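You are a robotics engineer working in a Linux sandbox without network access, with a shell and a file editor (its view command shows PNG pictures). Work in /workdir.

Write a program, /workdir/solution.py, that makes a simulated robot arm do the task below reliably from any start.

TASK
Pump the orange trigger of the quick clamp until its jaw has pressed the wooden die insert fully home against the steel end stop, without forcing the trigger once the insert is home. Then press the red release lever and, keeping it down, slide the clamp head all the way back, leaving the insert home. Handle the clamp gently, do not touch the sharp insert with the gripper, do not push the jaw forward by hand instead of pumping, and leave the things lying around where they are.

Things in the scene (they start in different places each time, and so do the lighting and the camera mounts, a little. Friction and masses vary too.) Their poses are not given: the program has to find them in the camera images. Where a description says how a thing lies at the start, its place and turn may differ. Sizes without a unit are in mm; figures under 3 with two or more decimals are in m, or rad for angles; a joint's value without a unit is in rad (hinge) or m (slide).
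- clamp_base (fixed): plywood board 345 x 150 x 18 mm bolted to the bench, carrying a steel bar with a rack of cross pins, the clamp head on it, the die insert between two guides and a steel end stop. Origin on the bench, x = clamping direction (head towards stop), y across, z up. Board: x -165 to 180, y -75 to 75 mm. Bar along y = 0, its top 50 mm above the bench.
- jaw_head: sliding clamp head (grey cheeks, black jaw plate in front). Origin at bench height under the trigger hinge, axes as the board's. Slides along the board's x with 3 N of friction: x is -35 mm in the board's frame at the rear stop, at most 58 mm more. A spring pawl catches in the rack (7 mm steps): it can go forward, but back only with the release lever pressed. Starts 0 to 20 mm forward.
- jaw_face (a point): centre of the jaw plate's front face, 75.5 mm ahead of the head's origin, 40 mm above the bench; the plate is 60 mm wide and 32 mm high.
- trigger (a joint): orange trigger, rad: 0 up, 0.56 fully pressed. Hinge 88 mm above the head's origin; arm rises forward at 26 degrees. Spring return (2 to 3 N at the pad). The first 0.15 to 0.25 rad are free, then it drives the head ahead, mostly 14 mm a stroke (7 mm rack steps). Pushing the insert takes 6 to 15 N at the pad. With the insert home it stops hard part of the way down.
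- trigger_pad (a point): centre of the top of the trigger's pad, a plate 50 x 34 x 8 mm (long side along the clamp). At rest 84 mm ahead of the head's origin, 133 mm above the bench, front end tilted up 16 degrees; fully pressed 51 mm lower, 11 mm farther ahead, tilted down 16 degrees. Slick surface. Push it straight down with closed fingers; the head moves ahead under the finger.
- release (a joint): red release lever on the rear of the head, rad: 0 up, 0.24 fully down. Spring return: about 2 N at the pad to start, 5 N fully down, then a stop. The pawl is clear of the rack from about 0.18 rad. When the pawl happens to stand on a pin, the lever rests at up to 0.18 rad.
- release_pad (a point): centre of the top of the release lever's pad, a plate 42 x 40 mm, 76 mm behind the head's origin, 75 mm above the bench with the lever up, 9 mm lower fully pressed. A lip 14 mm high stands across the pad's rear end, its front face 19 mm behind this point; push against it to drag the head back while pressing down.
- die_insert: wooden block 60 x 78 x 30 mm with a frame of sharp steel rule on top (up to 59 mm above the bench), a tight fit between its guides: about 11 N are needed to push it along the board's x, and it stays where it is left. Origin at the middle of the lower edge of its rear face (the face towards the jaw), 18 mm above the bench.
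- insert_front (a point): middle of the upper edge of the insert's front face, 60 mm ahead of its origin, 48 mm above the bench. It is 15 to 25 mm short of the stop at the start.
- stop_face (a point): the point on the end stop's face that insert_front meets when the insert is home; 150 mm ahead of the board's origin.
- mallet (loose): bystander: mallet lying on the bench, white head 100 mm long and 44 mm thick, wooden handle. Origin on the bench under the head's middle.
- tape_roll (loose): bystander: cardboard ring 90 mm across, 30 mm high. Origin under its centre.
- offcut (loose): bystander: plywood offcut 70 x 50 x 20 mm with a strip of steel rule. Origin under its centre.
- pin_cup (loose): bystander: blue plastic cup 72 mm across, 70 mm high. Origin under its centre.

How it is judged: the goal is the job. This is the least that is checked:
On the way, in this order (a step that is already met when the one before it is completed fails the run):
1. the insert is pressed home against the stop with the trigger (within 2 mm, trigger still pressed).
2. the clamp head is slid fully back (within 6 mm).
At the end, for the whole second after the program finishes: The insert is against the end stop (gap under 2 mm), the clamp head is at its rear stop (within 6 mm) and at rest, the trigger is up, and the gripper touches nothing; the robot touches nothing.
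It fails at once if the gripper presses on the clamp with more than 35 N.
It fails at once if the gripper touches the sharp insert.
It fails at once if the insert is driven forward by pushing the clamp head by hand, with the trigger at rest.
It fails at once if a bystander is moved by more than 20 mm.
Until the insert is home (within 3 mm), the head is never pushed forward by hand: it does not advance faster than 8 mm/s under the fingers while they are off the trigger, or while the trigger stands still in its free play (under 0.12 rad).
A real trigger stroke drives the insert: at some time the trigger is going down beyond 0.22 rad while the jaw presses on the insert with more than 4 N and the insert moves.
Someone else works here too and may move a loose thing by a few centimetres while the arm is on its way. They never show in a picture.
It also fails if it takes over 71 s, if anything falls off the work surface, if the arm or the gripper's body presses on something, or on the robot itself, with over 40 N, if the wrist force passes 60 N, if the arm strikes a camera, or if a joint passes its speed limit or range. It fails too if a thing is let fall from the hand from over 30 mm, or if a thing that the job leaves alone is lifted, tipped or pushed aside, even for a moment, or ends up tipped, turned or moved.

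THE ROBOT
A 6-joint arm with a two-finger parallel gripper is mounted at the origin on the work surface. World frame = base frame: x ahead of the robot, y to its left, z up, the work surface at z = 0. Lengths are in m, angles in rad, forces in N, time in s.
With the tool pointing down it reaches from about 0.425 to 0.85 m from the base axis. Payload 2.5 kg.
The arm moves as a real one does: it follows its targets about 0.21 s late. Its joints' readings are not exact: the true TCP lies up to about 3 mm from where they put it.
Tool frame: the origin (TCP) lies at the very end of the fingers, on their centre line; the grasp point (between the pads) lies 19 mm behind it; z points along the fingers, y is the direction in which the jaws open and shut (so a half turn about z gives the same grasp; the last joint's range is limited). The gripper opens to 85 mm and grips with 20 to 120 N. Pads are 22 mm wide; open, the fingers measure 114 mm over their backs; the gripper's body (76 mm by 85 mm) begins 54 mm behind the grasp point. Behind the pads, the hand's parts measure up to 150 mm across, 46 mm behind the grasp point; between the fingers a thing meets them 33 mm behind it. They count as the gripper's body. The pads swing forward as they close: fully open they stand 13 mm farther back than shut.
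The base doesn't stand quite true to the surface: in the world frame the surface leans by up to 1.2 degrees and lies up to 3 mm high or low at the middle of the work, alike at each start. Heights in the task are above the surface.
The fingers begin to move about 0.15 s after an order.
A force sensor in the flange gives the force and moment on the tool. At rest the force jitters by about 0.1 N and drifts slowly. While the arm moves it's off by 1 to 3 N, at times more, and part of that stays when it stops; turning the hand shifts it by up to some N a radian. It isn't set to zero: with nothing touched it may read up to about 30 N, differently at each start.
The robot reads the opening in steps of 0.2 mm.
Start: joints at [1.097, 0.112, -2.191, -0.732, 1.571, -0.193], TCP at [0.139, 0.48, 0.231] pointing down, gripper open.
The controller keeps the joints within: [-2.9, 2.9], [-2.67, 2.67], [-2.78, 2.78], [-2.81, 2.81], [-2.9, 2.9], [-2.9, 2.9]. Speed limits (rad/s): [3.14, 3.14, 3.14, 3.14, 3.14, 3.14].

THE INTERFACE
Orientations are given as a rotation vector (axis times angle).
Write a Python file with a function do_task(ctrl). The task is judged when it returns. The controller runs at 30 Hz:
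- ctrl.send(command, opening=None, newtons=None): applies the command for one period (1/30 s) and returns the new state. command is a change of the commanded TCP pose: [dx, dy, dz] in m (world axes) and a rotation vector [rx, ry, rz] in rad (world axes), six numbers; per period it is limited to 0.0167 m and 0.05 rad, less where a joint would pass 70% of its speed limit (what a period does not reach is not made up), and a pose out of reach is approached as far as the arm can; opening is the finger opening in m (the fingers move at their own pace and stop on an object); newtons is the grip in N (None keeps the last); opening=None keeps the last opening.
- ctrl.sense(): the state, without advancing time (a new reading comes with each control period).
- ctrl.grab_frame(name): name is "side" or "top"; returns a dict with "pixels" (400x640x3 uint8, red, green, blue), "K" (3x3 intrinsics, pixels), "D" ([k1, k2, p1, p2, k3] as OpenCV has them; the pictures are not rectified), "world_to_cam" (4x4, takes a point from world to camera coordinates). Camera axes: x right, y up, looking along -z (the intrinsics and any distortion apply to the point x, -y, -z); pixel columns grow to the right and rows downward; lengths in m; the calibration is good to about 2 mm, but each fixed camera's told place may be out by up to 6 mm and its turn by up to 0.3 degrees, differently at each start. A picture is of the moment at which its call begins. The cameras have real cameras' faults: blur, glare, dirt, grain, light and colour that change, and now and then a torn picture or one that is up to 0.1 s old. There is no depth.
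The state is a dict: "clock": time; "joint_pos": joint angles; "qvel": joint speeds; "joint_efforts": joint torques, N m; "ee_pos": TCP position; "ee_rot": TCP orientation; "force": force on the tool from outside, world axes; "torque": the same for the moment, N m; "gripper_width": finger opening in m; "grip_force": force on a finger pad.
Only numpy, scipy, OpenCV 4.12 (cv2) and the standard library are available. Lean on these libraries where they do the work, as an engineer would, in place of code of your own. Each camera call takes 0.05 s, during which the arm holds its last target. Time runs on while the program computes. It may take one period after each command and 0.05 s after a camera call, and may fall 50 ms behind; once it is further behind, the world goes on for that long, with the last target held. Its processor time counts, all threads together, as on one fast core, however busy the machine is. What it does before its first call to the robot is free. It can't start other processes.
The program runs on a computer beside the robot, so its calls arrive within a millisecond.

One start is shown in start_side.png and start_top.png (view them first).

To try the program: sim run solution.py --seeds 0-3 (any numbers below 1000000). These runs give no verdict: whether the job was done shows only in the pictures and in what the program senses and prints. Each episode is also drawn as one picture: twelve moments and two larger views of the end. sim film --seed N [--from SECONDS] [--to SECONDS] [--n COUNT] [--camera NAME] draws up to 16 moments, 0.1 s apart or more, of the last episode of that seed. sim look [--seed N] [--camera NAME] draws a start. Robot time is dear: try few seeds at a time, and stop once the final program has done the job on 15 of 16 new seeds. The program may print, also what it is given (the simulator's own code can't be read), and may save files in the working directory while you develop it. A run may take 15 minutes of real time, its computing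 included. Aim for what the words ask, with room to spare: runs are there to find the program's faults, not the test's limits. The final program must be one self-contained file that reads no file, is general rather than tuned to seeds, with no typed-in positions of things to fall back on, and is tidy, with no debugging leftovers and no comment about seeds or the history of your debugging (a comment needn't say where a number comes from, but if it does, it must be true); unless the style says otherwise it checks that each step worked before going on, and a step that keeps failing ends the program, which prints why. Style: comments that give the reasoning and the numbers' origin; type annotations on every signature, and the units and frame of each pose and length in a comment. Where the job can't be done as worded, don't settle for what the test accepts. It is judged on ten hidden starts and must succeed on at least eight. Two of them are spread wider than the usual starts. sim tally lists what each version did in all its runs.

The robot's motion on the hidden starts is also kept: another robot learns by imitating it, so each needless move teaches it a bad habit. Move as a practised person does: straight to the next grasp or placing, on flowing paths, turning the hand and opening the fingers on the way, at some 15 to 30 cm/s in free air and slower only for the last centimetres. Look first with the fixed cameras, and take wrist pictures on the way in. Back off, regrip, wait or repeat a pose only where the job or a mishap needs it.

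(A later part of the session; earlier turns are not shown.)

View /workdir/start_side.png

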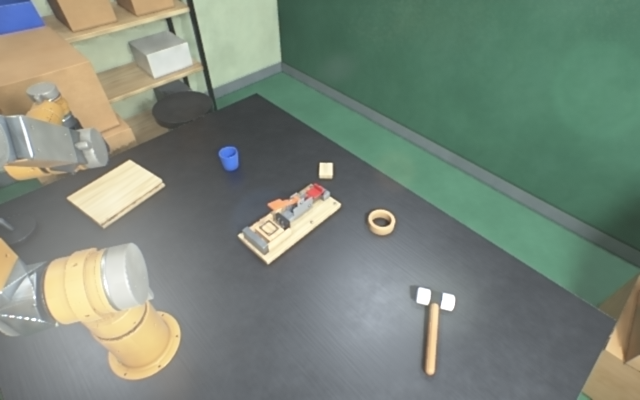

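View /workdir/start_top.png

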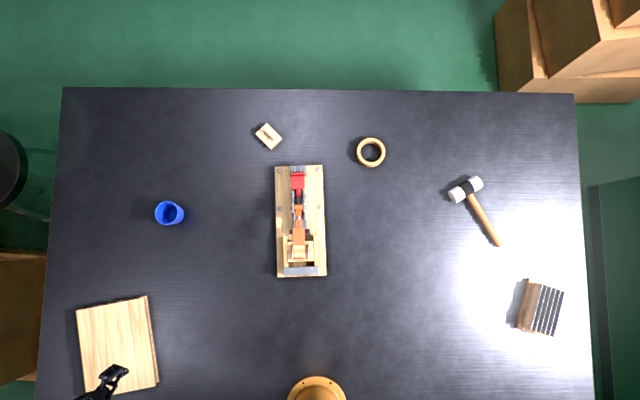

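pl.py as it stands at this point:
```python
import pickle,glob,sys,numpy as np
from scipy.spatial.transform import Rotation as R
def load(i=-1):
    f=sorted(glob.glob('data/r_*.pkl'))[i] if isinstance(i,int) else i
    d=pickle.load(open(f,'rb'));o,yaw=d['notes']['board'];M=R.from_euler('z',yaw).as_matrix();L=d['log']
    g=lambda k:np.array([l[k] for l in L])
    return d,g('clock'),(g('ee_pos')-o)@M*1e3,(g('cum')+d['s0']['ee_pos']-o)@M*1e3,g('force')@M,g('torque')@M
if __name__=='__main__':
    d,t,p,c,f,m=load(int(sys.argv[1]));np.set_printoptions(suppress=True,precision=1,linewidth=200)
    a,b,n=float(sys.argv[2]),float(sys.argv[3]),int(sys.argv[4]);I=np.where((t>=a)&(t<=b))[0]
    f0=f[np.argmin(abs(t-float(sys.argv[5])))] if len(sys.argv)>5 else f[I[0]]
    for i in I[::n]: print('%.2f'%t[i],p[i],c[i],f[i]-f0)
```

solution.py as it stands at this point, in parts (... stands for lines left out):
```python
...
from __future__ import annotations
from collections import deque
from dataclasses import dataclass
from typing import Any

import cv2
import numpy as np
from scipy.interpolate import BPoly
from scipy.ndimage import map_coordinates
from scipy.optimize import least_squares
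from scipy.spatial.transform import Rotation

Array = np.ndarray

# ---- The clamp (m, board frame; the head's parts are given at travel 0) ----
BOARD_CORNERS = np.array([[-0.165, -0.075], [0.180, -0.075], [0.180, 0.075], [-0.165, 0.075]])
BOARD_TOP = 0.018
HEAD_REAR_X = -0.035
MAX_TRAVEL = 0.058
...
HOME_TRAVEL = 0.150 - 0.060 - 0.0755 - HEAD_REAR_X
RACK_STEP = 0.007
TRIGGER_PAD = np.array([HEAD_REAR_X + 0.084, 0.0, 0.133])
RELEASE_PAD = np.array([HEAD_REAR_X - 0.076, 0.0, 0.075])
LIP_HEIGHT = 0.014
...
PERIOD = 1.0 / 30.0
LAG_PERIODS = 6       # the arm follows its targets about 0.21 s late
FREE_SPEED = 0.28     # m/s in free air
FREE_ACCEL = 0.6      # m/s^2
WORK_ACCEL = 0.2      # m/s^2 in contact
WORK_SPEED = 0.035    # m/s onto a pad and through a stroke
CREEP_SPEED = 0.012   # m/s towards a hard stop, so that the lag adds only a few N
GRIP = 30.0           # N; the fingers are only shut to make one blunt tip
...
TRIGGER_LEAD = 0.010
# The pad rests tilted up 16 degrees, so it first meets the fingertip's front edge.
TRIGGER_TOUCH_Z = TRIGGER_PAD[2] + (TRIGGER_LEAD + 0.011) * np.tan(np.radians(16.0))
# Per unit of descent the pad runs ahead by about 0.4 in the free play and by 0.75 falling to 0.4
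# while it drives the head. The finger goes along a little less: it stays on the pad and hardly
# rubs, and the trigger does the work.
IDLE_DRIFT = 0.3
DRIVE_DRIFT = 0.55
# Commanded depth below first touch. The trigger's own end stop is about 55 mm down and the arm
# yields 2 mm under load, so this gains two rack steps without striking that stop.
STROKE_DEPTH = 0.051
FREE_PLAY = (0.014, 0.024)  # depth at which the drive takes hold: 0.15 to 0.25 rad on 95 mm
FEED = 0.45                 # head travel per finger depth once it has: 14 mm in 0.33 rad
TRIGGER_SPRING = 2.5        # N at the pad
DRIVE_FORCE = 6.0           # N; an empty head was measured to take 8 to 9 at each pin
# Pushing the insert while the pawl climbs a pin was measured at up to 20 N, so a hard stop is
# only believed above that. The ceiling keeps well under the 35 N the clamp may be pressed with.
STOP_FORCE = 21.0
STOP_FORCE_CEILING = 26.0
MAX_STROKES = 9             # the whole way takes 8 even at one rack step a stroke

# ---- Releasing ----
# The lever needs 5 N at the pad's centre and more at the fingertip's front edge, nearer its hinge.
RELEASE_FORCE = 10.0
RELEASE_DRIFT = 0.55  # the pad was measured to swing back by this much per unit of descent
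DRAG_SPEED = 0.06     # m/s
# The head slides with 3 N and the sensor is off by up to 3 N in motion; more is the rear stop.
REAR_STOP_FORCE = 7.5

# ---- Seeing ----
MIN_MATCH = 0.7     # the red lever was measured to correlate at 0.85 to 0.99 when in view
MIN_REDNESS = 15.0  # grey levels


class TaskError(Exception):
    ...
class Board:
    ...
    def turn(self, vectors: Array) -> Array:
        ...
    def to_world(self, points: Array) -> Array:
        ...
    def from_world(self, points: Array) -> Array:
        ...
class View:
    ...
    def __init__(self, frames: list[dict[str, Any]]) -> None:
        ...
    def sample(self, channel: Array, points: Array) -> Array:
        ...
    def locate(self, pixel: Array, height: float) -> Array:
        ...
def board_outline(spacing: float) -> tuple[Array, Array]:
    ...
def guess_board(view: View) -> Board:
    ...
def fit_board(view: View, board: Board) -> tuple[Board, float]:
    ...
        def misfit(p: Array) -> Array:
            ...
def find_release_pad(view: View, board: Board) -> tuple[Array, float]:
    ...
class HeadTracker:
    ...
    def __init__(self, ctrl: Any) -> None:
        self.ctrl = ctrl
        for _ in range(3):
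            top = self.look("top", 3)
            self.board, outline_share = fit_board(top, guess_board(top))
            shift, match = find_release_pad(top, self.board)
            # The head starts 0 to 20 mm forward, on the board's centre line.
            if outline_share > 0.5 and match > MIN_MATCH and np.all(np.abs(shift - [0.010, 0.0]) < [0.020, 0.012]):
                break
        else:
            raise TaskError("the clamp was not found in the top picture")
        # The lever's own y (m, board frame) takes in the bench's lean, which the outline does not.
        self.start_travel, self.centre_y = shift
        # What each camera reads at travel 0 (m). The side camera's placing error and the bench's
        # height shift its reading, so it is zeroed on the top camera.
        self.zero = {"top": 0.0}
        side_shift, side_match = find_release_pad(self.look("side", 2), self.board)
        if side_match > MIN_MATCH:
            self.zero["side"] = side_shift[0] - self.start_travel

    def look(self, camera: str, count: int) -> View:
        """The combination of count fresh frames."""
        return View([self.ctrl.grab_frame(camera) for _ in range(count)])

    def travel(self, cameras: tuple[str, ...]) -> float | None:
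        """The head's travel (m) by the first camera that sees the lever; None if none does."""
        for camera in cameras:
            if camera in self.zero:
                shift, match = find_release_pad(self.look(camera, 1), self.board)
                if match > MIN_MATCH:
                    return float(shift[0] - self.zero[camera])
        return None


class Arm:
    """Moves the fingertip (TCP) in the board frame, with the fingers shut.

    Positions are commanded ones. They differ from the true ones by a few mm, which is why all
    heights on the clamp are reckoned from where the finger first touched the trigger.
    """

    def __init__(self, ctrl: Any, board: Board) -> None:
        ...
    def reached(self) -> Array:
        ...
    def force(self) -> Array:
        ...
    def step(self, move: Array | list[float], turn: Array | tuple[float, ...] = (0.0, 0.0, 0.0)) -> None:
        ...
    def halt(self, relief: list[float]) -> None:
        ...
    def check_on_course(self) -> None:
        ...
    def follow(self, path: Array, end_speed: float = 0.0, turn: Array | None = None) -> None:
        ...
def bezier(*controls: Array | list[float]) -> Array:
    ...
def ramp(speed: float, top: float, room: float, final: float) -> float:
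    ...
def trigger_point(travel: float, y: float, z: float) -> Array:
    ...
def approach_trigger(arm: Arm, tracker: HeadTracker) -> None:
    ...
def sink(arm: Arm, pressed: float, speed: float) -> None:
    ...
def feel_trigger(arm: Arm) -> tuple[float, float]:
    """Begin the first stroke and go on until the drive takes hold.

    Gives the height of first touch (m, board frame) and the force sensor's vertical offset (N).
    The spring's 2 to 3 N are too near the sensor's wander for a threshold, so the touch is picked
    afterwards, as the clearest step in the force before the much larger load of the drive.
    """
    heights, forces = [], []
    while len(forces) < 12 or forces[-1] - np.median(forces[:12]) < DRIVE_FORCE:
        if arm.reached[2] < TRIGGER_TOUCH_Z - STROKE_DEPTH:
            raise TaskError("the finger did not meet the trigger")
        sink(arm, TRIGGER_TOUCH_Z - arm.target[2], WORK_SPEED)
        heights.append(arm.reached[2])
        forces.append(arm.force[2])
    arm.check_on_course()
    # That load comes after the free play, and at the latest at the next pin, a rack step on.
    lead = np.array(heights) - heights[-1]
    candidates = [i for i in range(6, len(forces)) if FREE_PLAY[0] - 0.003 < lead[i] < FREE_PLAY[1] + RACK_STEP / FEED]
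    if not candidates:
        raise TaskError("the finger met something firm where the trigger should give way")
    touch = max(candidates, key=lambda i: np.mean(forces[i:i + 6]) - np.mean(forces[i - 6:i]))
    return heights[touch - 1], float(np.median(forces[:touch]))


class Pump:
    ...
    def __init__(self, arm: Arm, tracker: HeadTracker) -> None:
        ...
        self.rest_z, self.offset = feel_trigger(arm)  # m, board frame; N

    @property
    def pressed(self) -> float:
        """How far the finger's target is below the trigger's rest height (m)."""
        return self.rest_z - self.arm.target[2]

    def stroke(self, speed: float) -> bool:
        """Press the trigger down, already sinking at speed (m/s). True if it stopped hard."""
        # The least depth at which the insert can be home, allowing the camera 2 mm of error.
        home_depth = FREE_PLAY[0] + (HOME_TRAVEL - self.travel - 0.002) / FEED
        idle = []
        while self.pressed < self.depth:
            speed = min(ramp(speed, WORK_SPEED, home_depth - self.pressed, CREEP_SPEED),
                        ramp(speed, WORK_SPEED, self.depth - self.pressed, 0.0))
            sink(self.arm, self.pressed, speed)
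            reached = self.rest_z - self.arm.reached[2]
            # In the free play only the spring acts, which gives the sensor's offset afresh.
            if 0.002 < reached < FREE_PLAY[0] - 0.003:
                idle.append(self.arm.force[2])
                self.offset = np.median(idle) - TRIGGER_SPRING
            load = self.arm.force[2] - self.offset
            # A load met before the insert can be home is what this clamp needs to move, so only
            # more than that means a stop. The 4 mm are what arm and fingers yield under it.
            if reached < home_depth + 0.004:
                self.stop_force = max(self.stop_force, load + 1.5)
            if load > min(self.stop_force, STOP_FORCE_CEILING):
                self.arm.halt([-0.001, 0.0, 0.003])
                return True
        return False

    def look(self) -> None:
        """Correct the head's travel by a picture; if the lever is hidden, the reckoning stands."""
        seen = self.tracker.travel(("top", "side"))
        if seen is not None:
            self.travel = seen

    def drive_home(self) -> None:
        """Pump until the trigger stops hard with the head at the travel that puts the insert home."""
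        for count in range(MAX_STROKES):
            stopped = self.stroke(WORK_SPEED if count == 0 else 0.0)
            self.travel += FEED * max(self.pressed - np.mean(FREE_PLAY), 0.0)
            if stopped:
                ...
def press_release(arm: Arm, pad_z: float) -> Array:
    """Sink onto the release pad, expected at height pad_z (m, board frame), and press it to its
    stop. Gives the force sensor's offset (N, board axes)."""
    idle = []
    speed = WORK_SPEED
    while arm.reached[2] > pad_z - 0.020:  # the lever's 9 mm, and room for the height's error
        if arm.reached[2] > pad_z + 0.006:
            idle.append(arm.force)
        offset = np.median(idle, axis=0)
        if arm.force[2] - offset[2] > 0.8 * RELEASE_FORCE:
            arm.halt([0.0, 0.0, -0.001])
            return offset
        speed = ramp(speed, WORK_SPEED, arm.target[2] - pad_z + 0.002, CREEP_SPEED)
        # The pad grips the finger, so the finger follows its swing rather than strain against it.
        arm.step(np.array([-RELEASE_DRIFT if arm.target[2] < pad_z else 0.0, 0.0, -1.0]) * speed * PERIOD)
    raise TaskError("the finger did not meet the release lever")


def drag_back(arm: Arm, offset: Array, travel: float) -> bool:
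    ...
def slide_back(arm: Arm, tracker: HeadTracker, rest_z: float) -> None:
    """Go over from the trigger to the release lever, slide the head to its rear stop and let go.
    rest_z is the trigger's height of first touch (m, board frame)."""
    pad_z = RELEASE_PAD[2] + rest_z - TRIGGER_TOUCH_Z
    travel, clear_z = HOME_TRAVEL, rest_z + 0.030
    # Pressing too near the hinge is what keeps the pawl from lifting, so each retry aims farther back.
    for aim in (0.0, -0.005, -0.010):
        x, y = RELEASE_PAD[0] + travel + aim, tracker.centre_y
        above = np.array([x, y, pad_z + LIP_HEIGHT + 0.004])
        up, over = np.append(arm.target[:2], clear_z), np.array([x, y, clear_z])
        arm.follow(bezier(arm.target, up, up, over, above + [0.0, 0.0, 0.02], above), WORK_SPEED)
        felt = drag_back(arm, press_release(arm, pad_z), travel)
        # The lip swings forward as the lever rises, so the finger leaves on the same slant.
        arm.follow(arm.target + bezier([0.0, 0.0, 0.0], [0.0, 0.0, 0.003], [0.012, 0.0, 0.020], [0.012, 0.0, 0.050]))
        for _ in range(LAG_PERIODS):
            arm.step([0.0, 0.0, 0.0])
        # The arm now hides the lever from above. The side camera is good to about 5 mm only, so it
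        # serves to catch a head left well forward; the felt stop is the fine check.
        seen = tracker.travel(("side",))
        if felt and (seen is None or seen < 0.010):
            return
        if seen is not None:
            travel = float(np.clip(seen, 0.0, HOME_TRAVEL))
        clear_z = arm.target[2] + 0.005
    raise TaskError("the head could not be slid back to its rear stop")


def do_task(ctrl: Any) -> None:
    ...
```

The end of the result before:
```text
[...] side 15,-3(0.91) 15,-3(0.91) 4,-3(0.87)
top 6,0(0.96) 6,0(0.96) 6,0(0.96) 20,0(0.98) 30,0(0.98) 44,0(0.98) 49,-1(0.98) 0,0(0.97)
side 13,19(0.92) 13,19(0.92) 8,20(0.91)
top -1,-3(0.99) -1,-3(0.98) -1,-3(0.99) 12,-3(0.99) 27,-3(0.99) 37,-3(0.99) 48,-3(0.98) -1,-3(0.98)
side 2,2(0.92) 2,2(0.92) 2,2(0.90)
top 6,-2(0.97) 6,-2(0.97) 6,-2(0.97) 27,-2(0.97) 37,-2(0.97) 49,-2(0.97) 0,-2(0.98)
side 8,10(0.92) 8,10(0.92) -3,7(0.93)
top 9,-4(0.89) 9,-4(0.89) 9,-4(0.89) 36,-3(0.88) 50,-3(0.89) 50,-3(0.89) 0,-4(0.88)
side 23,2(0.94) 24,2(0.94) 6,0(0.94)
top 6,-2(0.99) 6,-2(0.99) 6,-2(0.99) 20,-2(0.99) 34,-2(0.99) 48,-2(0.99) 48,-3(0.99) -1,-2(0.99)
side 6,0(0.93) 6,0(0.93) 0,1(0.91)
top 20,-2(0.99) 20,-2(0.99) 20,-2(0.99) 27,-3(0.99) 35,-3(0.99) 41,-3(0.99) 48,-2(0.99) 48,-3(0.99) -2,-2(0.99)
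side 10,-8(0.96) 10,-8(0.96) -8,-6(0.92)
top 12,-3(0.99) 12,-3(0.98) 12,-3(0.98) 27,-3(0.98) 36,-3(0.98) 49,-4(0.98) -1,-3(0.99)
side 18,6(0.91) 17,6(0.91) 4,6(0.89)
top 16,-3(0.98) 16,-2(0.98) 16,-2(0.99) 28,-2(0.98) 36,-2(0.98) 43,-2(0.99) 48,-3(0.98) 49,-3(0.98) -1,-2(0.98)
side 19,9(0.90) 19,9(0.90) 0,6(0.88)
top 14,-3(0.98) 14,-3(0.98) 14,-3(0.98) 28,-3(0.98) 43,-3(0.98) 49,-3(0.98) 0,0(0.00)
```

```bash
cd /workdir; python3 - <<'E'
s=open('head.py').read()
a=s.index("# Commanded depth"); b=s.index("FREE_PLAY =")
s=s[:a]+'''# Commanded depth below first touch. The trigger's own end stop lies about 55 mm down and arm and
# fingers yield some 4 mm under load, so this gains two rack steps without striking that stop.
STROKE_DEPTH = 0.054
'''+s[b:]
open('head.py','w').write(s)
s=open('body.py').read()
a=s.index("        # What each camera reads"); b=s.index("class Arm:")
s=s[:a]+'''        # What each camera reads at travel 0 (m). The side camera's placing error and the bench's
        # height shift its reading, so it is zeroed on the top camera.
        self.zero = {"top": 0.0}
        side_shift, side_match = find_release_pad(self.look("side", 1), self.board)
        if side_match > MIN_MATCH:
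            self.zero["side"] = side_shift[0] - self.start_travel

    def look(self, camera: str, count: int) -> View:
        """The combination of count fresh frames."""
        return View([self.ctrl.grab_frame(camera) for _ in range(count)])

    def travel(self, camera: str) -> float | None:
        """The head's travel (m) as this camera sees it; None if the lever is hidden from it.
        It reads up to 5 mm short while the pawl stands on a pin and swings the lever back."""
        if camera not in self.zero:
            return None
        for _ in range(2):  # the first frame may be a torn one
            shift, match = find_release_pad(self.look(camera, 1), self.board)
            if match > MIN_MATCH:
                return float(shift[0] - self.zero[camera])
        return None


'''+s[b:]
s=s.replace('travel(("top", "side"))','travel("top")').replace('travel(("side",))','travel("side")')
s=s.replace("FREE_PLAY[0] - 0.003 < lead[i]","FREE_PLAY[0] - 0.005 < lead[i]")
s=s.replace('''        idle = []
        while self.pressed < self.depth:
''','''        # If home may come within this stroke, creep on to it rather than need one more.
        depth = self.depth + 0.008 if home_depth < self.depth - 0.002 else self.depth
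        idle = []
        while self.pressed < depth:
''').replace("ramp(speed, WORK_SPEED, self.depth - self.pressed, 0.0)","ramp(speed, WORK_SPEED, depth - self.pressed, 0.0)")
s=s.replace("arm.target[2] - pad_z + 0.002, CREEP_SPEED","arm.target[2] - pad_z + 0.005, CREEP_SPEED").replace("if arm.target[2] < pad_z else","if arm.target[2] < pad_z - 0.002 else")
open('body.py','w').write(s)
E
cat head.py body.py > solution.py; cat solution.py rec.py > dev.py; sim run dev.py --seeds 114,103,127,2 | python3 summ.py
```

```text
seed 114: ran (21.54 s, 0.06 s of it while the program computed)
  peaks (forces smoothed over 0.04 s; joint_speed as a share of its limit): {'wrist_N': 21.92, 'joint_speed': 0.24}
    Done: the insert is home and the head is at its rear stop.
    T 17.6
    /workdir/data/r_1799214482390767521.pkl
    board [ 535.5 -144.5] yaw 191 q 0.98
        pad [20. -3.] 0.98        pad [10. -8.] 0.97    touch t=5.1 z=141.3  [-0.3  0.  -0.3  0.1  0.3  0.6  0.8  2.1  3.   2.7  2.8  2.7  2.2]
    stroke 5.1-6.0 hard=0 engage 19.3 depth 51.7 bumps 7.3 7.9 8.3 peak fz 9.4 |F| 9.6 fx -2.0..0.5
        pad [30. -3.] 0.98    stroke 6.6-8.4 hard=0 engage 16.4 depth 51.4 bumps 13.2 11.8 11.8 peak fz 13.2 |F| 13.7 fx -1.0..3.1
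        pad [44. -3.] 0.98    stroke 9.1-10.8 hard=1 engage 15.4 depth 27.1 bumps 21.8 0.0 0.0 peak fz 22.0 |F| 22.7 fx -1.8..2.9
        pad [49. -3.] 0.99    press 12.2-13.8 x -69.7 z-rest -75.2 F [ 3.  -4.4 14.2]
    drag 13.8-16.7 ok=1 x_end -134.4 dist 64.7 midFx 2.0..7.2 midFz 5.0..12.8 zrange 3.1 peak [14.1  2.3 14.4] lift [-1.3 -0.6 -1. ] [1.4 1.  1. ]
        pad [-9. -6.] 0.94
        pad [-1. -3.] 0.98
seed 103: ran (18.48 s, 0.05 s of it while the program computed)
  peaks (forces smoothed over 0.04 s; joint_speed as a share of its limit): {'wrist_N': 24.92, 'joint_speed': 0.25}
    Done: the insert is home and the head is at its rear stop.
    T 14.5
    /workdir/data/r_1799214478844302923.pkl
    board [556.5 -95.9] yaw 193 q 0.97
        pad [ 7. -4.] 0.88        pad [23.  2.] 0.94    touch t=5.1 z=135.5  [ 0.7  0.4  0.3 -0.5 -0.5 -0.4  0.1  2.1  2.5  2.2  2.   2.2  2.5]
    stroke 5.1-6.0 hard=0 engage 9.9 depth 50.4 bumps 9.6 19.6 16.3 peak fz 19.6 |F| 21.3 fx -1.2..6.4
        pad [36. -3.] 0.88    stroke 6.7-9.3 hard=1 engage 16.4 depth 49.8 bumps 15.9 20.5 23.6 peak fz 23.6 |F| 24.7 fx -1.4..7.8
        pad [49. -3.] 0.88    press 10.8-12.1 x -68.4 z-rest -72.2 F [ 2.9 -3.2 12.8]
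    drag 12.1-13.7 ok=1 x_end -117.8 dist 49.4 midFx 2.4..4.1 midFz 8.5..12.5 zrange 0.5 peak [ 7.9  1.9 15. ] lift [-2.2 -1.2 -2.3] [0.7 1.7 1.3]
        pad [4. 0.] 0.94
        pad [ 0. -4.] 0.85
seed 127: ran (23.63 s)
  peaks (forces smoothed over 0.04 s; joint_speed as a share of its limit): {'wrist_N': 22.21, 'joint_speed': 0.31}
    Done: the insert is home and the head is at its rear stop.
    T 19.7
    /workdir/data/r_1799214484655443936.pkl
    board [513.8 -30.2] yaw 195 q 0.99
        pad [ 5. -2.] 0.98        pad [5. 1.] 0.95    touch t=4.7 z=137.8  [ 0.5  0.9  0.7  0.3  0.2 -0.   0.6  2.1  1.9  1.7  1.7  1.7  1.3]
    stroke 4.7-5.5 hard=0 engage 18.2 depth 52.0 bumps 9.5 10.7 6.5 peak fz 10.7 |F| 11.1 fx -1.7..2.3
        pad [20. -2.] 0.98    stroke 6.2-8.0 hard=0 engage 17.7 depth 51.4 bumps 8.7 10.0 5.9 peak fz 10.0 |F| 10.3 fx -1.5..2.2
        pad [35. -3.] 0.97    stroke 8.6-11.7 hard=0 engage 17.6 depth 57.6 bumps 13.4 14.5 19.7 peak fz 22.4 |F| 22.8 fx -1.2..5.0
        pad [48. -3.] 0.98    stroke 12.4-14.3 hard=1 engage 17.1 depth 24.9 bumps 21.6 0.0 0.0 peak fz 21.6 |F| 22.5 fx -2.1..1.5
        pad [48. -3.] 0.97    press 15.8-17.3 x -68.7 z-rest -75.2 F [ 3.2 -3.9 12.8]
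    drag 17.3-18.8 ok=1 x_end -118.3 dist 49.6 midFx 2.5..4.4 midFz 8.8..11.9 zrange 0.5 peak [ 9.3  0.7 13.9] lift [-1.3 -1.7 -1.9] [0.2 1.3 3.2]
        pad [-1.  2.] 0.92
        pad [-2. -2.] 0.97
seed 2: ran (20.63 s, 0.05 s of it while the program computed)
  peaks (forces smoothed over 0.04 s; joint_speed as a share of its limit): {'wrist_N': 22.07, 'joint_speed': 0.29}
    Done: the insert is home and the head is at its rear stop.
    T 16.7
    /workdir/data/r_1799214482667531055.pkl
    board [620.1  11.3] yaw 165 q 0.98
        pad [12. -3.] 0.99        pad [15. -3.] 0.91    touch t=4.8 z=134.3  [-0.5 -0.1  0.4 -0.1  0.5  0.  -0.   1.7  2.   2.1  2.5  2.5  2.3]
    stroke 4.8-5.7 hard=0 engage 18.0 depth 50.3 bumps 8.2 11.3 9.3 peak fz 11.3 |F| 12.4 fx -2.4..5.0
        pad [29. -3.] 0.98    stroke 6.3-8.1 hard=0 engage 17.6 depth 50.4 bumps 15.5 18.3 14.5 peak fz 18.3 |F| 20.1 fx -1.3..7.8
        pad [43. -3.] 0.98    stroke 8.8-11.3 hard=1 engage 17.4 depth 39.4 bumps 15.3 22.1 0.0 peak fz 22.4 |F| 23.3 fx -1.9..6.0
        pad [50. -3.] 0.98    press 12.9-14.3 x -68.1 z-rest -74.2 F [ 3.4  0.7 12.6]
    drag 14.3-15.8 ok=1 x_end -117.0 dist 48.9 midFx 3.1..5.3 midFz 9.3..11.3 zrange 0.2 peak [ 9.7  1.9 13.6] lift [-3.1 -1.5 -2.4] [0.6 1.4 2.4]
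        pad [ 3. -3.] 0.89
        pad [-1. -2.] 0.99
4 run
```

```bash
cd /workdir; sed -i 's/self.depth + 0.008 if/self.depth + 0.012 if/' body.py; cat head.py body.py > solution.py
inj(){ cat solution.py > dev.py; cat >> dev.py <<E

_A=Arm
def Arm(c,b): return _A(c,Board(b.to_world(np.array([$1,$2,0.])),b.yaw))
E
cat rec.py >> dev.py; echo "== inject $1 $2"; sim run dev.py --seeds $3 | python3 summ.py; }
inj -0.009 0.008 0; inj -0.015 0 0; inj 0.016 -0.008 0; inj 0.016 0.002 0
```

```text
== inject -0.009 0.008
seed 0: ran (19.7 s, 0.05 s of it while the program computed)
  peaks (forces smoothed over 0.04 s; joint_speed as a share of its limit): {'wrist_N': 25.95, 'joint_speed': 0.28}
    Done: the insert is home and the head is at its rear stop.
    T 15.8
    /workdir/data/r_1799214520174065599.pkl
    board [601.   -0.2] yaw 162 q 0.91
        pad [14. -3.] 0.98        pad [24.  9.] 0.91    touch t=4.8 z=130.8  [-0.2  0.4  0.5 -0.3  0.8  1.1  1.8  2.   1.7  2.5  2.4  2.4  2.1]
    stroke 4.8-5.8 hard=0 engage 15.6 depth 50.6 bumps 8.7 12.1 9.5 peak fz 13.2 |F| 13.6 fx -1.3..4.1
        pad [27. -3.] 0.98    stroke 6.4-8.2 hard=0 engage 14.0 depth 49.4 bumps 13.6 21.5 17.9 peak fz 22.5 |F| 23.5 fx -2.5..6.8
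        pad [42. -3.] 0.98    stroke 8.8-10.9 hard=1 engage 14.9 depth 34.3 bumps 15.2 24.9 0.0 peak fz 24.9 |F| 26.3 fx -1.2..8.0
        pad [49. -3.] 0.98    press 12.4-13.6 x -75.4 z-rest -70.9 F [3.3 1.2 9.3]
    drag 13.6-14.9 ok=1 x_end -122.5 dist 47.1 midFx 3.2..4.8 midFz 8.4..9.8 zrange 0.2 peak [11.1  2.1 15.1] lift [-3.9 -1.6 -2.5] [0.6 0.9 1.8]
        pad [8. 8.] 0.90
        pad [ 1. -2.] 0.98
1 run
== inject -0.015 0
seed 0: ran (19.55 s)
  peaks (forces smoothed over 0.04 s; joint_speed as a share of its limit): {'wrist_N': 35.29, 'joint_speed': 0.28}
    Done: the insert is home and the head is at its rear stop.
    T 15.6
    /workdir/data/r_1799214543763691373.pkl
    board [601.   -0.2] yaw 162 q 0.91
        pad [14. -3.] 0.98        pad [24.  9.] 0.91    touch t=4.8 z=130.8  [ 0.1  0.3  0.1  0.5  0.3  0.1 -0.3  1.6  1.6  2.3  2.3  2.4  2.6]
    stroke 4.8-5.7 hard=0 engage 16.7 depth 49.4 bumps 9.7 12.5 11.8 peak fz 23.2 |F| 25.3 fx -1.2..9.7
        pad [28. -3.] 0.98    stroke 6.4-8.1 hard=0 engage 15.1 depth 48.2 bumps 14.2 23.9 22.3 peak fz 34.1 |F| 37.3 fx -1.5..14.2
        pad [42. -3.] 0.98    stroke 8.8-10.9 hard=1 engage 15.1 depth 34.0 bumps 15.9 26.7 0.0 peak fz 26.7 |F| 28.4 fx -1.0..9.3
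        pad [49. -3.] 0.98    press 12.3-13.1 x -78.8 z-rest -63.0 F [ 4.4  1.5 15.3]
    drag 13.1-14.8 ok=1 x_end -128.5 dist 49.7 midFx 3.3..5.4 midFz 8.2..14.8 zrange 0.5 peak [12.6  2.6 16.8] lift [-2.1 -1.6 -2.9] [1.3 1.3 1.1]
        pad [10. 12.] 0.92
        pad [ 0. -2.] 0.98
1 run
== inject 0.016 -0.008
seed 0: ran (20.33 s, 0.05 s of it while the program computed)
  peaks (forces smoothed over 0.04 s; joint_speed as a share of its limit): {'wrist_N': 21.66, 'joint_speed': 0.27}
    Done: the insert is home and the head is at its rear stop.
    T 16.4
    /workdir/data/r_1799214566967195440.pkl
    board [601.   -0.2] yaw 162 q 0.91
        pad [14. -3.] 0.98        pad [24.  9.] 0.91    touch t=4.7 z=136.7  [ 0.  -0.4 -0.   0.5  0.4 -0.   0.1  2.   2.5  2.2  2.6  2.7  1.8]
    stroke 4.7-5.5 hard=0 engage 19.2 depth 53.0 bumps 8.5 7.0 7.7 peak fz 8.5 |F| 8.6 fx -2.3..1.3
        pad [28. -3.] 0.98    stroke 6.2-7.9 hard=0 engage 18.5 depth 51.1 bumps 9.4 11.0 12.2 peak fz 12.2 |F| 12.4 fx -3.0..1.2
        pad [37. -3.] 0.98    stroke 8.6-11.0 hard=1 engage 14.1 depth 45.0 bumps 13.4 17.0 21.7 peak fz 21.7 |F| 21.8 fx -2.0..2.8
        pad [49. -3.] 0.98    press 12.6-13.8 x -52.2 z-rest -70.5 F [-1.9  0.5  8.4]
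    drag 13.8-15.5 ok=1 x_end -102.8 dist 50.7 midFx -0.6..5.1 midFz 7.4..11.5 zrange 1.1 peak [ 8.9  1.9 13.4] lift [-0.9 -3.2 -2.4] [0.5 0.4 0.7]
        pad [7. 8.] 0.91
        pad [ 1. -2.] 0.98
1 run
== inject 0.016 0.002
seed 0: ran (20.13 s, 0.05 s of it while the program computed)
  peaks (forces smoothed over 0.04 s; joint_speed as a share of its limit): {'wrist_N': 20.73, 'joint_speed': 0.27}
    Done: the insert is home and the head is at its rear stop.
    T 16.2
    /workdir/data/r_1799214589400191893.pkl
    board [601.   -0.2] yaw 162 q 0.91
        pad [14. -3.] 0.98        pad [24.  9.] 0.91    touch t=4.7 z=136.7  [ 0.1 -0.4 -0.   0.5  0.4 -0.   0.3  2.1  2.5  2.1  2.6  2.7  1.8]
    stroke 4.7-5.5 hard=0 engage 19.1 depth 52.9 bumps 8.4 7.0 7.7 peak fz 8.4 |F| 8.5 fx -2.3..1.1
        pad [27. -3.] 0.98    stroke 6.2-7.9 hard=0 engage 18.4 depth 51.2 bumps 9.8 11.1 12.4 peak fz 12.4 |F| 12.6 fx -2.5..1.3
        pad [37. -3.] 0.98    stroke 8.6-10.9 hard=1 engage 14.2 depth 44.2 bumps 13.6 18.1 21.1 peak fz 21.1 |F| 21.2 fx -2.0..2.8
        pad [49. -3.] 0.98    press 12.5-13.8 x -52.2 z-rest -71.1 F [-1.4  0.9  8.3]
    drag 13.8-15.3 ok=1 x_end -101.6 dist 49.4 midFx 2.9..4.6 midFz 9.1..12.3 zrange 0.2 peak [ 8.3  2.3 13.7] lift [-1.1 -2.3 -1.8] [0.4 0.5 0.8]
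        pad [7. 8.] 0.91
        pad [ 1. -2.] 0.98
1 run
```

```bash
cd /workdir; cat > clk.py <<'E'
from pl import *
np.set_printoptions(suppress=True,precision=0,linewidth=250,formatter={'float':lambda x:'%3.0f'%x})
for fn in sorted(glob.glob('data/r_*'))[int(sys.argv[1]):]:
    d,t,p,c,f,m=load(fn);print(fn)
    for n,t0,t1,a,r in d['notes']['ev']:
        if n=='feel_trigger': rz=r[0]*1e3;off=r[1];print('    depth',np.arange(28,58,1.2))
        if n=='stroke':
            I=np.where((t>t1-2)&(t<=t1+.3))[0];D=rz-c[I-6,2];k=D.argmax();j=D[:k].argmin();D=D[j:k+1];F=f[I,2][j:k+1]-off
            g=np.arange(28,58,1.2);print('    load ',np.interp(g[g<D[-1]+1],D,F))
E
python3 clk.py -8
```

```text
data/r_1799214478844302923.pkl
    depth [ 28  29  30  32  33  34  35  36  38  39  40  41  42  44  45  46  47  48  50  51  52  53  54  56  57]
    load  [  5   3   4   6  10  13  15  16  17  18  20  18  15  15  15  14  14  15  16  17  16  16  15]
    load  [ 13  12  12  12  11  14  16  18  18  19  20  17  16  16  14  12  14  16  17  18  21  23  19  14]
data/r_1799214482390767521.pkl
    depth [ 28  29  30  32  33  34  35  36  38  39  40  41  42  44  45  46  47  48  50  51  52  53  54  56  57]
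    load  [  5   4   4   4   3   2   2   4   6   7   7   7   7   8   7   5   5   7   9   9   8   7   6]
    load  [ 13  13  10   9   9  10   8   8   8  10  11  12  12  12  11  12  11  10   8   8   8   6   6]
Traceback (most recent call last):
  File "/workdir/clk.py", line 8, in <module>
    I=np.where((t>t1-2)&(t<=t1+.3))[0];D=rz-c[I-6,2];k=D.argmax();j=D[:k].argmin();D=D[j:k+1];F=f[I,2][j:k+1]-off
                                                                    ~~~~~~~~~~~~^^
ValueError: attempt to get argmin of an empty sequence
```

```bash
cd /workdir; sed -i 's/(t>t1-2)/(t>max(t0-.5,t1-3))/; s/k=D.argmax();/k=len(D)-30+D[-30:].argmax();/' clk.py; python3 clk.py -8
```

```text
data/r_1799214478844302923.pkl
    depth [ 28  29  30  32  33  34  35  36  38  39  40  41  42  44  45  46  47  48  50  51  52  53  54  56  57]
    load  [  5   3   4   6  10  13  15  16  17  18  20  18  15  15  15  14  14  15  16  17  16  16  15]
    load  [ 13  12  12  12  11  14  16  18  18  19  20  17  16  16  14  12  14  16  17  18  21  23  19  14]
data/r_1799214482390767521.pkl
    depth [ 28  29  30  32  33  34  35  36  38  39  40  41  42  44  45  46  47  48  50  51  52  53  54  56  57]
    load  [  5   4   4   4   3   2   2   4   6   7   7   7   7   8   7   5   5   7   9   9   8   7   6]
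    load  [ 13  13  10   9   9  10   8   8   8  10  11  12  12  12  11  12  11  10   8   8   8   6   6]
    load  [ 17  19  21  17  13]
data/r_1799214482667531055.pkl
    depth [ 28  29  30  32  33  34  35  36  38  39  40  41  42  44  45  46  47  48  50  51  52  53  54  56  57]
    load  [  4   3   3   3   3   5   8   8   8   9  10  10   7   5   5   5   6   8   9   9   9  11  10]
    load  [ 15  13  11  11  12  10   9  11  13  15  16  17  17  18  17  14  12  12  12  11  12  13  11]
    load  [ 11  10  10  10   9   8  10  12  13  14  15  18  20  19  12]
data/r_1799214484655443936.pkl
    depth [ 28  29  30  32  33  34  35  36  38  39  40  41  42  44  45  46  47  48  50  51  52  53  54  56  57]
    load  [  4   5   5   3   3   5   6   8   8   8   9   9   9   6   5   5   4   4   4   5   6   5   4]
    load  [  5   4   4   3   3   4   6   7   8   8   9  10   7   5   6   5   4   4   5   8   9   9   9]
    load  [ 12  10  10  11  10   9   8  11  11  13  13  14  14  15  12  12  12  11  10   9  11  11  12  12  14]
    load  [ 20  15  13]
data/r_1799214520174065599.pkl
    depth [ 28  29  30  32  33  34  35  36  38  39  40  41  42  44  45  46  47  48  50  51  52  53  54  56  57]
    load  [  3   5   8   9   9   9  11  11   8   7   6   6   5   6   7   9   9   9   9  10  10  13  11]
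    load  [ 13  12  11  13  14  17  18  19  20  21  20  16  15  14  13  15  17  18  18  18  19  22  20]
    load  [ 13  12  10  14  15  17  18  21  24  22  14]
data/r_1799214543763691373.pkl
    depth [ 28  29  30  32  33  34  35  36  38  39  40  41  42  44  45  46  47  48  50  51  52  53  54  56  57]
    load  [  3   5   8  10  11  11  12  12  10   7   7   6   6   8  10  10  11  12  12  17  20  23  21]
    load  [ 14  14  13  13  16  19  20  21  21  24  23  19  18  17  17  19  21  22  22  25  30  34  31]
    load  [ 13  13  11  15  16  18  20  22  26  23  14]
data/r_1799214566967195440.pkl
    depth [ 28  29  30  32  33  34  35  36  38  39  40  41  42  44  45  46  47  48  50  51  52  53  54  56  57]
    load  [  5   4   4   4   3   2   3   4   5   6   6   6   5   6   6   4   3   4   3   3   2   2   2]
    load  [  6   9  10  10   9   9   9   8   7   9   9  10  10  10  11  11  12  10   8   7   8   7   6]
    load  [ 13  13  10   9  10  10   9   8   7   9  10  11  11  12  14  17  18  20  21  19  15]
data/r_1799214589400191893.pkl
    depth [ 28  29  30  32  33  34  35  36  38  39  40  41  42  44  45  46  47  48  50  51  52  53  54  56  57]
    load  [  5   4   4   3   2   2   3   4   5   6   6   6   5   6   6   4   3   4   3   3   2   2   2]
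    load  [  6   9  10  10   9   9   9   7   8   9  10  10  10  10  11  11  12  10   8   7   8   7   6]
    load  [ 13  13  10   9  10  10   9   8   8   9  11  11  11  13  15  18  19  21  18  14]
```

```bash
cd /workdir; python3 - <<'E'
s=open('head.py').read()
s=s.replace("from scipy.spatial","from scipy.signal import find_peaks\nfrom scipy.spatial")
s=s.replace("FREE_PLAY = (","""# A finger set too far back has a shorter way down. The pawl's clicks show that: they were measured
# at about 24 and 40 mm, the second one 11 to 14 mm before the end stop wherever the finger stood.
SECOND_CLICK_FROM = 0.033
PAST_SECOND_CLICK = 0.012
FREE_PLAY = (""")
open('head.py','w').write(s)
s=open('body.py').read()
a=s.index("    def stroke("); b=s.index("    def look(self) ->")
s=s[:a]+'''    def stroke(self, speed: float) -> bool:
        """Press the trigger down, already sinking at speed (m/s). True if it stopped hard."""
        # The least depth at which the insert can be home, allowing the camera 2 mm of error.
        home_depth = FREE_PLAY[0] + (HOME_TRAVEL - self.travel - 0.002) / FEED
        # If home may come within this stroke, creep on to it rather than need one more.
        extra = 0.012 if home_depth < STROKE_DEPTH - 0.002 else 0.0
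        idle, depths, loads = [], [], []
        while (room := self.depth + extra - self.pressed) > 0.0:
            speed = min(ramp(speed, WORK_SPEED, home_depth - self.pressed, CREEP_SPEED),
                        ramp(speed, WORK_SPEED, room, 0.0))
            sink(self.arm, self.pressed, speed)
            depths.append(self.rest_z - self.arm.reached[2])
            # In the free play only the spring acts, which gives the sensor's offset afresh.
            if 0.002 < depths[-1] < FREE_PLAY[0] - 0.003:
                idle.append(self.arm.force[2])
                self.offset = np.median(idle) - TRIGGER_SPRING
            loads.append(self.arm.force[2] - self.offset)
            # A load met before the insert can be home is what this clamp needs to move, so only
            # more than that means a stop. The 4 mm are what arm and fingers yield under it.
            if depths[-1] < home_depth + 0.004:
                self.stop_force = max(self.stop_force, loads[-1] + 1.5)
            if loads[-1] > min(self.stop_force, STOP_FORCE_CEILING):
                self.arm.halt([-0.001, 0.0, 0.003])
                return True
            # At a click the load rises and falls by some 4 N; the sensor's wander stays under 2.5.
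            for click in find_peaks(loads, prominence=2.5)[0]:
                if depths[click] > SECOND_CLICK_FROM:
                    self.depth = min(self.depth, depths[click] + PAST_SECOND_CLICK)
        return False

'''+s[b:]
open('body.py','w').write(s)
E
cat head.py body.py > solution.py
inj(){ cat solution.py > dev.py; cat >> dev.py <<E

_A=Arm
def Arm(c,b): return _A(c,Board(b.to_world(np.array([$1,$2,0.])),b.yaw))
E
cat rec.py >> dev.py; echo "== inject $1 $2"; sim run dev.py --seeds $3 | python3 summ.py; }
inj -0.015 0 0
(sed 's/^REAR_STOP_FORCE = 7.5/REAR_STOP_FORCE = 11.5/' solution.py; cat rec.py) > dev.py;  sim run dev.py --seeds 4-11 | tee lip1.txt | python3 summ.py
```

```text
== inject -0.015 0
seed 0: ran (19.15 s)
  peaks (forces smoothed over 0.04 s; joint_speed as a share of its limit): {'wrist_N': 29.33, 'joint_speed': 0.28}
    Done: the insert is home and the head is at its rear stop.
    T 15.2
    /workdir/data/r_1799214707482160785.pkl
    board [601.   -0.2] yaw 162 q 0.91
        pad [14. -3.] 0.98        pad [24.  9.] 0.91    touch t=4.8 z=130.8  [ 0.1  0.3  0.1  0.5  0.3  0.1 -0.3  1.6  1.6  2.3  2.3  2.4  2.6]
    stroke 4.8-5.5 hard=0 engage 16.7 depth 45.5 bumps 9.7 12.5 0.0 peak fz 12.5 |F| 13.5 fx -1.2..5.1
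        pad [28. -3.] 0.98    stroke 6.2-7.8 hard=0 engage 15.3 depth 43.8 bumps 14.7 25.2 0.0 peak fz 25.2 |F| 27.1 fx -2.1..9.6
        pad [42. -3.] 0.98    stroke 8.4-10.5 hard=1 engage 15.3 depth 33.8 bumps 17.7 27.6 0.0 peak fz 27.7 |F| 29.1 fx -1.8..8.9
        pad [49. -3.] 0.98    press 11.9-12.7 x -78.8 z-rest -63.0 F [ 4.7  1.8 14.9]
    drag 12.7-14.3 ok=1 x_end -128.4 dist 49.6 midFx 3.1..5.2 midFz 8.4..14.9 zrange 0.5 peak [12.7  2.5 17.6] lift [-2.3 -1.8 -2.4] [1.2 1.  0.7]
        pad [ 9. 12.] 0.92
        pad [ 0. -2.] 0.98
1 run
seed 4: ran (20.91 s, 0.06 s of it while the program computed)
  peaks (forces smoothed over 0.04 s; joint_speed as a share of its limit): {'wrist_N': 33.07, 'joint_speed': 0.27}
    Done: the insert is home and the head is at its rear stop.
    T 17.0
    /workdir/data/r_1799214733697914512.pkl
    board [605.5 104.9] yaw 164 q 0.88
        pad [13. -3.] 0.96        pad [16.  2.] 0.87    touch t=4.6 z=121.5  [1.6 1.9 1.9 1.4 1.8 1.  0.5 1.4 1.4 1.8 3.9 4.5 4.7]
    stroke 4.6-5.7 hard=0 engage 29.3 depth 49.7 bumps 4.4 5.2 4.0 peak fz 16.5 |F| 17.2 fx -2.1..3.7
        pad [29. -3.] 0.97    stroke 6.4-8.1 hard=0 engage 9.8 depth 46.7 bumps 12.6 13.7 17.4 peak fz 30.1 |F| 31.5 fx -1.7..6.7
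        pad [44. -3.] 0.96    stroke 8.8-10.8 hard=1 engage 11.0 depth 29.9 bumps 15.0 21.0 0.0 peak fz 21.6 |F| 22.6 fx -2.2..5.0
        pad [51. -3.] 0.97    press 12.3-12.9 x -65.0 z-rest -58.5 F [-2.7  1.8  8.4]
    drag 12.9-16.1 ok=1 x_end -130.8 dist 65.8 midFx -2.5..8.5 midFz 6.1..13.2 zrange 2.9 peak [19.5  4.  16.8] lift [-1.2 -2.  -1.8] [1.6 1.3 1.2]
        pad [0. 3.] 0.85
        pad [ 1. -3.] 0.97
seed 5: ran (24.22 s, 0.05 s of it while the program computed)
  peaks (forces smoothed over 0.04 s; joint_speed as a share of its limit): {'wrist_N': 25.33, 'joint_speed': 0.27}
    Done: the insert is home and the head is at its rear stop.
    T 20.3
    /workdir/data/r_1799214736438510129.pkl
    board [564.6  50.2] yaw 172 q 0.96
        pad [ 2. -4.] 0.97        pad [3. 2.] 0.91    touch t=4.6 z=136.7  [-0.1 -0.1 -0.4 -0.   0.5 -0.3  0.3  2.9  2.9  3.3  2.3  2.5  1.9]
    stroke 4.6-5.3 hard=0 engage 20.4 depth 52.5 bumps 8.5 8.8 9.5 peak fz 9.5 |F| 9.7 fx -2.2..1.5
        pad [13. -3.] 0.96    stroke 6.0-7.8 hard=0 engage 18.5 depth 52.5 bumps 8.4 8.0 7.5 peak fz 8.4 |F| 8.5 fx -2.2..1.2
        pad [29. -3.] 0.95    stroke 8.4-10.2 hard=0 engage 18.6 depth 51.7 bumps 15.4 14.9 15.0 peak fz 15.4 |F| 15.7 fx -1.8..4.2
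        pad [42. -3.] 0.96    stroke 10.9-13.7 hard=1 engage 16.6 depth 43.4 bumps 14.0 20.5 21.9 peak fz 22.0 |F| 22.2 fx -1.4..3.0
        pad [50. -3.] 0.96    press 15.2-16.8 x -69.0 z-rest -74.8 F [ 4.   1.3 14. ]
    drag 16.8-19.4 ok=1 x_end -129.4 dist 60.4 midFx 2.5..10.4 midFz 5.9..14.5 zrange 1.9 peak [19.3  1.9 18.5] lift [-1.1 -1.4 -2.4] [0.8 0.7 1.4]
        pad [2. 1.] 0.90
        pad [ 2. -4.] 0.97
seed 6: ran (22.63 s, 0.05 s of it while the program computed)
  peaks (forces smoothed over 0.04 s; joint_speed as a share of its limit): {'wrist_N': 25.54, 'joint_speed': 0.27}
    Done: the insert is home and the head is at its rear stop.
    T 18.7
    /workdir/data/r_1799214735820650746.pkl
    board [551.8  84.2] yaw 176 q 0.87
        pad [22. -3.] 0.95        pad [18. -4.] 0.87    touch t=4.5 z=136.7  [ 0.3  0.1 -0.5 -0.2 -0.1 -0.1 -0.1  1.6  1.1  1.7  1.4  1.1  1.1]
    stroke 4.5-5.2 hard=0 engage 18.3 depth 51.6 bumps 8.4 9.5 10.5 peak fz 10.5 |F| 10.7 fx -2.1..2.2
        pad [33. -3.] 0.95    stroke 5.9-9.0 hard=0 engage 16.5 depth 60.7 bumps 14.5 14.5 19.8 peak fz 21.6 |F| 21.7 fx -2.4..3.1
        pad [51. -3.] 0.96    stroke 9.8-12.2 hard=1 engage 18.7 depth 26.8 bumps 22.1 0.0 0.0 peak fz 22.2 |F| 22.6 fx -1.6..4.4
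        pad [52. -3.] 0.96    press 13.7-15.3 x -69.0 z-rest -75.6 F [ 3.2  1.3 12.6]
    drag 15.3-17.8 ok=1 x_end -128.5 dist 59.5 midFx 2.3..8.5 midFz 7.1..13.6 zrange 1.7 peak [19.3  2.2 18. ] lift [-1.1 -1.3 -2. ] [0.7 1.  1.2]
        pad [-4. -4.] 0.89
        pad [ 3. -3.] 0.96
seed 7: ran (25.36 s, 0.06 s of it while the program computed)
  peaks (forces smoothed over 0.04 s; joint_speed as a share of its limit): {'wrist_N': 24.62, 'joint_speed': 0.26}
    Done: the insert is home and the head is at its rear stop.
    T 21.4
    /workdir/data/r_1799214738852521695.pkl
    board [552.5  59.8] yaw 170 q 0.92
        pad [ 7. -3.] 0.97        pad [ 9. -3.] 0.90    touch t=4.5 z=136.7  [-0.  -0.4 -0.3 -0.5 -0.4  0.   0.5  1.9  2.4  2.2  1.7  1.6  1.9]
    stroke 4.5-5.3 hard=0 engage 19.3 depth 52.4 bumps 8.6 9.7 8.3 peak fz 9.7 |F| 9.8 fx -1.8..1.8
        pad [21. -3.] 0.97    stroke 6.0-7.7 hard=0 engage 19.5 depth 51.8 bumps 8.0 14.2 14.8 peak fz 14.8 |F| 15.2 fx -1.9..3.9
        pad [36. -3.] 0.98    stroke 8.4-11.9 hard=0 engage 17.6 depth 60.6 bumps 15.0 14.5 20.6 peak fz 23.1 |F| 23.3 fx -2.3..4.6
        pad [50. -3.] 0.98    stroke 12.6-15.0 hard=1 engage 18.9 depth 26.7 bumps 22.2 0.0 0.0 peak fz 22.6 |F| 23.0 fx -1.7..4.1
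        pad [50. -3.] 0.97    press 16.5-18.0 x -68.3 z-rest -75.0 F [ 4.5  1.3 12.3]
    drag 18.0-20.6 ok=1 x_end -128.3 dist 60.0 midFx 2.5..9.3 midFz 7.0..13.8 zrange 1.7 peak [19.3  2.4 17.9] lift [-0.3 -2.2 -1.9] [1.4 0.7 0.9]
        pad [ 2. -2.] 0.92
        pad [ 1. -3.] 0.98
seed 8: ran (19.3 s)
  peaks (forces smoothed over 0.04 s; joint_speed as a share of its limit): {'wrist_N': 23.87, 'joint_speed': 0.28}
    Done: the insert is home and the head is at its rear stop.
    T 15.3
    /workdir/data/r_1799214755714190670.pkl
    board [555.4  63.3] yaw 190 q 0.93
        pad [13. -3.] 0.97        pad [24. 12.] 0.92    touch t=4.5 z=135.5  [ 0.3  0.   0.2  0.1  0.1 -0.1 -0.1  1.5  2.2  2.4  2.   1.6  1.6]
    stroke 4.5-5.3 hard=0 engage 11.2 depth 51.0 bumps 9.2 17.9 15.0 peak fz 17.9 |F| 18.6 fx -1.6..5.0
        pad [35. -3.] 0.98    stroke 6.0-9.0 hard=1 engage 18.5 depth 55.2 bumps 15.4 18.1 22.7 peak fz 22.7 |F| 23.0 fx -1.2..6.9
        pad [49. -3.] 0.97    press 10.5-12.0 x -69.1 z-rest -74.5 F [ 3.8 -0.7 13.1]
    drag 12.0-14.5 ok=1 x_end -127.9 dist 58.8 midFx 2.6..8.7 midFz 7.2..13.9 zrange 1.8 peak [17.4  1.7 17.1] lift [-0.6 -0.7 -1.9] [1.2 0.6 1. ]
        pad [4. 9.] 0.91
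        pad [ 0. -2.] 0.97
seed 9: ran (21.02 s)
  peaks (forces smoothed over 0.04 s; joint_speed as a share of its limit): {'wrist_N': 23.52, 'joint_speed': 0.28}
    Done: the insert is home and the head is at its rear stop.
    T 17.1
    /workdir/data/r_1799214759433357798.pkl
    board [601.4 -38. ] yaw 190 q 0.99
        pad [ 9. -4.] 0.93        pad [27. -4.] 0.94    touch t=4.9 z=134.3  [0.1 0.3 0.3 0.8 0.6 0.2 0.3 1.9 2.4 2.7 2.8 3.2 2.9]
    stroke 4.9-5.7 hard=0 engage 17.0 depth 48.1 bumps 8.9 11.2 4.5 peak fz 11.2 |F| 12.3 fx -2.3..4.9
        pad [29. -3.] 0.92    stroke 6.4-8.0 hard=0 engage 16.4 depth 47.2 bumps 9.9 19.9 13.4 peak fz 19.9 |F| 21.8 fx -1.9..8.2
        pad [44. -3.] 0.93    stroke 8.7-11.2 hard=1 engage 16.1 depth 37.6 bumps 15.3 22.6 0.0 peak fz 22.9 |F| 23.8 fx -1.5..5.9
        pad [51. -3.] 0.94    press 12.8-14.2 x -68.1 z-rest -73.5 F [ 3.5 -2.6 12.5]
    drag 14.2-16.2 ok=1 x_end -122.0 dist 53.8 midFx 1.9..6.1 midFz 8.6..11.5 zrange 0.8 peak [18.1  0.4 16. ] lift [-0.9 -1.  -2.8] [1.  1.7 0.6]
        pad [13. -3.] 0.94
        pad [-1. -4.] 0.92
seed 10: ran (21.82 s)
  peaks (forces smoothed over 0.04 s; joint_speed as a share of its limit): {'wrist_N': 25.92, 'joint_speed': 0.29}
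    Done: the insert is home and the head is at its rear stop.
    T 17.9
    /workdir/data/r_1799214760869311123.pkl
    board [594.5 -77.6] yaw 167 q 0.93
        pad [ 8. -3.] 0.98        pad [13. -2.] 0.93    touch t=5.0 z=136.7  [ 0.3  0.   0.2 -0.   0.2  0.5 -0.6  1.7  2.   2.5  2.   1.9  2.2]
    stroke 5.0-5.7 hard=0 engage 18.3 depth 50.6 bumps 8.1 10.4 5.6 peak fz 10.4 |F| 10.8 fx -1.9..3.0
        pad [29. -3.] 0.98    stroke 6.4-8.1 hard=0 engage 18.4 depth 49.7 bumps 9.1 17.6 14.7 peak fz 17.6 |F| 18.7 fx -1.5..6.1
        pad [43. -3.] 0.98    stroke 8.8-11.5 hard=1 engage 16.4 depth 40.8 bumps 15.0 21.4 0.0 peak fz 21.5 |F| 21.7 fx -1.3..3.6
        pad [50. -3.] 0.98    press 13.1-14.5 x -68.4 z-rest -73.2 F [ 4.3  0.1 12.7]
    drag 14.5-17.0 ok=1 x_end -127.7 dist 59.2 midFx 2.7..9.1 midFz 7.3..13.6 zrange 1.6 peak [21.   0.7 18. ] lift [-0.6 -1.1 -1.4] [1.  0.9 1.7]
        pad [ 3. -6.] 0.94
        pad [ 1. -3.] 0.98
seed 11: ran (28.0 s)
  peaks (forces smoothed over 0.04 s; joint_speed as a share of its limit): {'wrist_N': 24.83, 'joint_speed': 0.28}
    Done: the insert is home and the head is at its rear stop.
    T 24.1
    /workdir/data/r_1799214770510019818.pkl
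    board [592.1 -90.7] yaw 163 q 0.97
        pad [ 1. -4.] 0.96        pad [-8. -3.] 0.93    touch t=5.0 z=139.0  [ 0.3 -0.4  0.2  0.  -1.  -0.5  0.   1.6  2.1  2.6  2.3  2.4  1.9]
    stroke 5.0-5.8 hard=0 engage 19.7 depth 52.4 bumps 8.4 8.8 9.5 peak fz 9.5 |F| 9.8 fx -1.6..2.3
        pad [18. -4.] 0.94    stroke 6.5-8.0 hard=0 engage 19.6 depth 43.5 bumps 8.7 13.4 0.0 peak fz 13.4 |F| 13.8 fx -1.5..3.4
        pad [0. 0.] 0.00        pad [25. -5.] 0.72    stroke 8.7-10.2 hard=0 engage 19.5 depth 43.5 bumps 14.9 14.0 0.0 peak fz 14.9 |F| 15.3 fx -0.9..4.3
        pad [0. 0.] 0.00        pad [31. -4.] 0.52    stroke 10.9-14.1 hard=0 engage 18.5 depth 56.2 bumps 15.7 13.7 12.5 peak fz 15.7 |F| 15.9 fx -2.1..2.9
        pad [0. 0.] 0.00        pad [50. -4.] 0.90    stroke 14.8-17.2 hard=1 engage 18.5 depth 27.0 bumps 21.2 0.0 0.0 peak fz 21.2 |F| 21.7 fx -1.9..4.2
        pad [49. -4.] 0.89    press 18.7-20.2 x -68.9 z-rest -73.9 F [ 2.8  0.9 11.7]
    drag 20.2-23.2 ok=1 x_end -133.5 dist 64.6 midFx 2.2..9.5 midFz 6.3..13.2 zrange 2.8 peak [19.1  1.8 16.8] lift [-0.9 -1.  -1.8] [1.2 0.1 0.5]
        pad [-10.  -6.] 0.94
        pad [-2. -5.] 0.87
8 run
```

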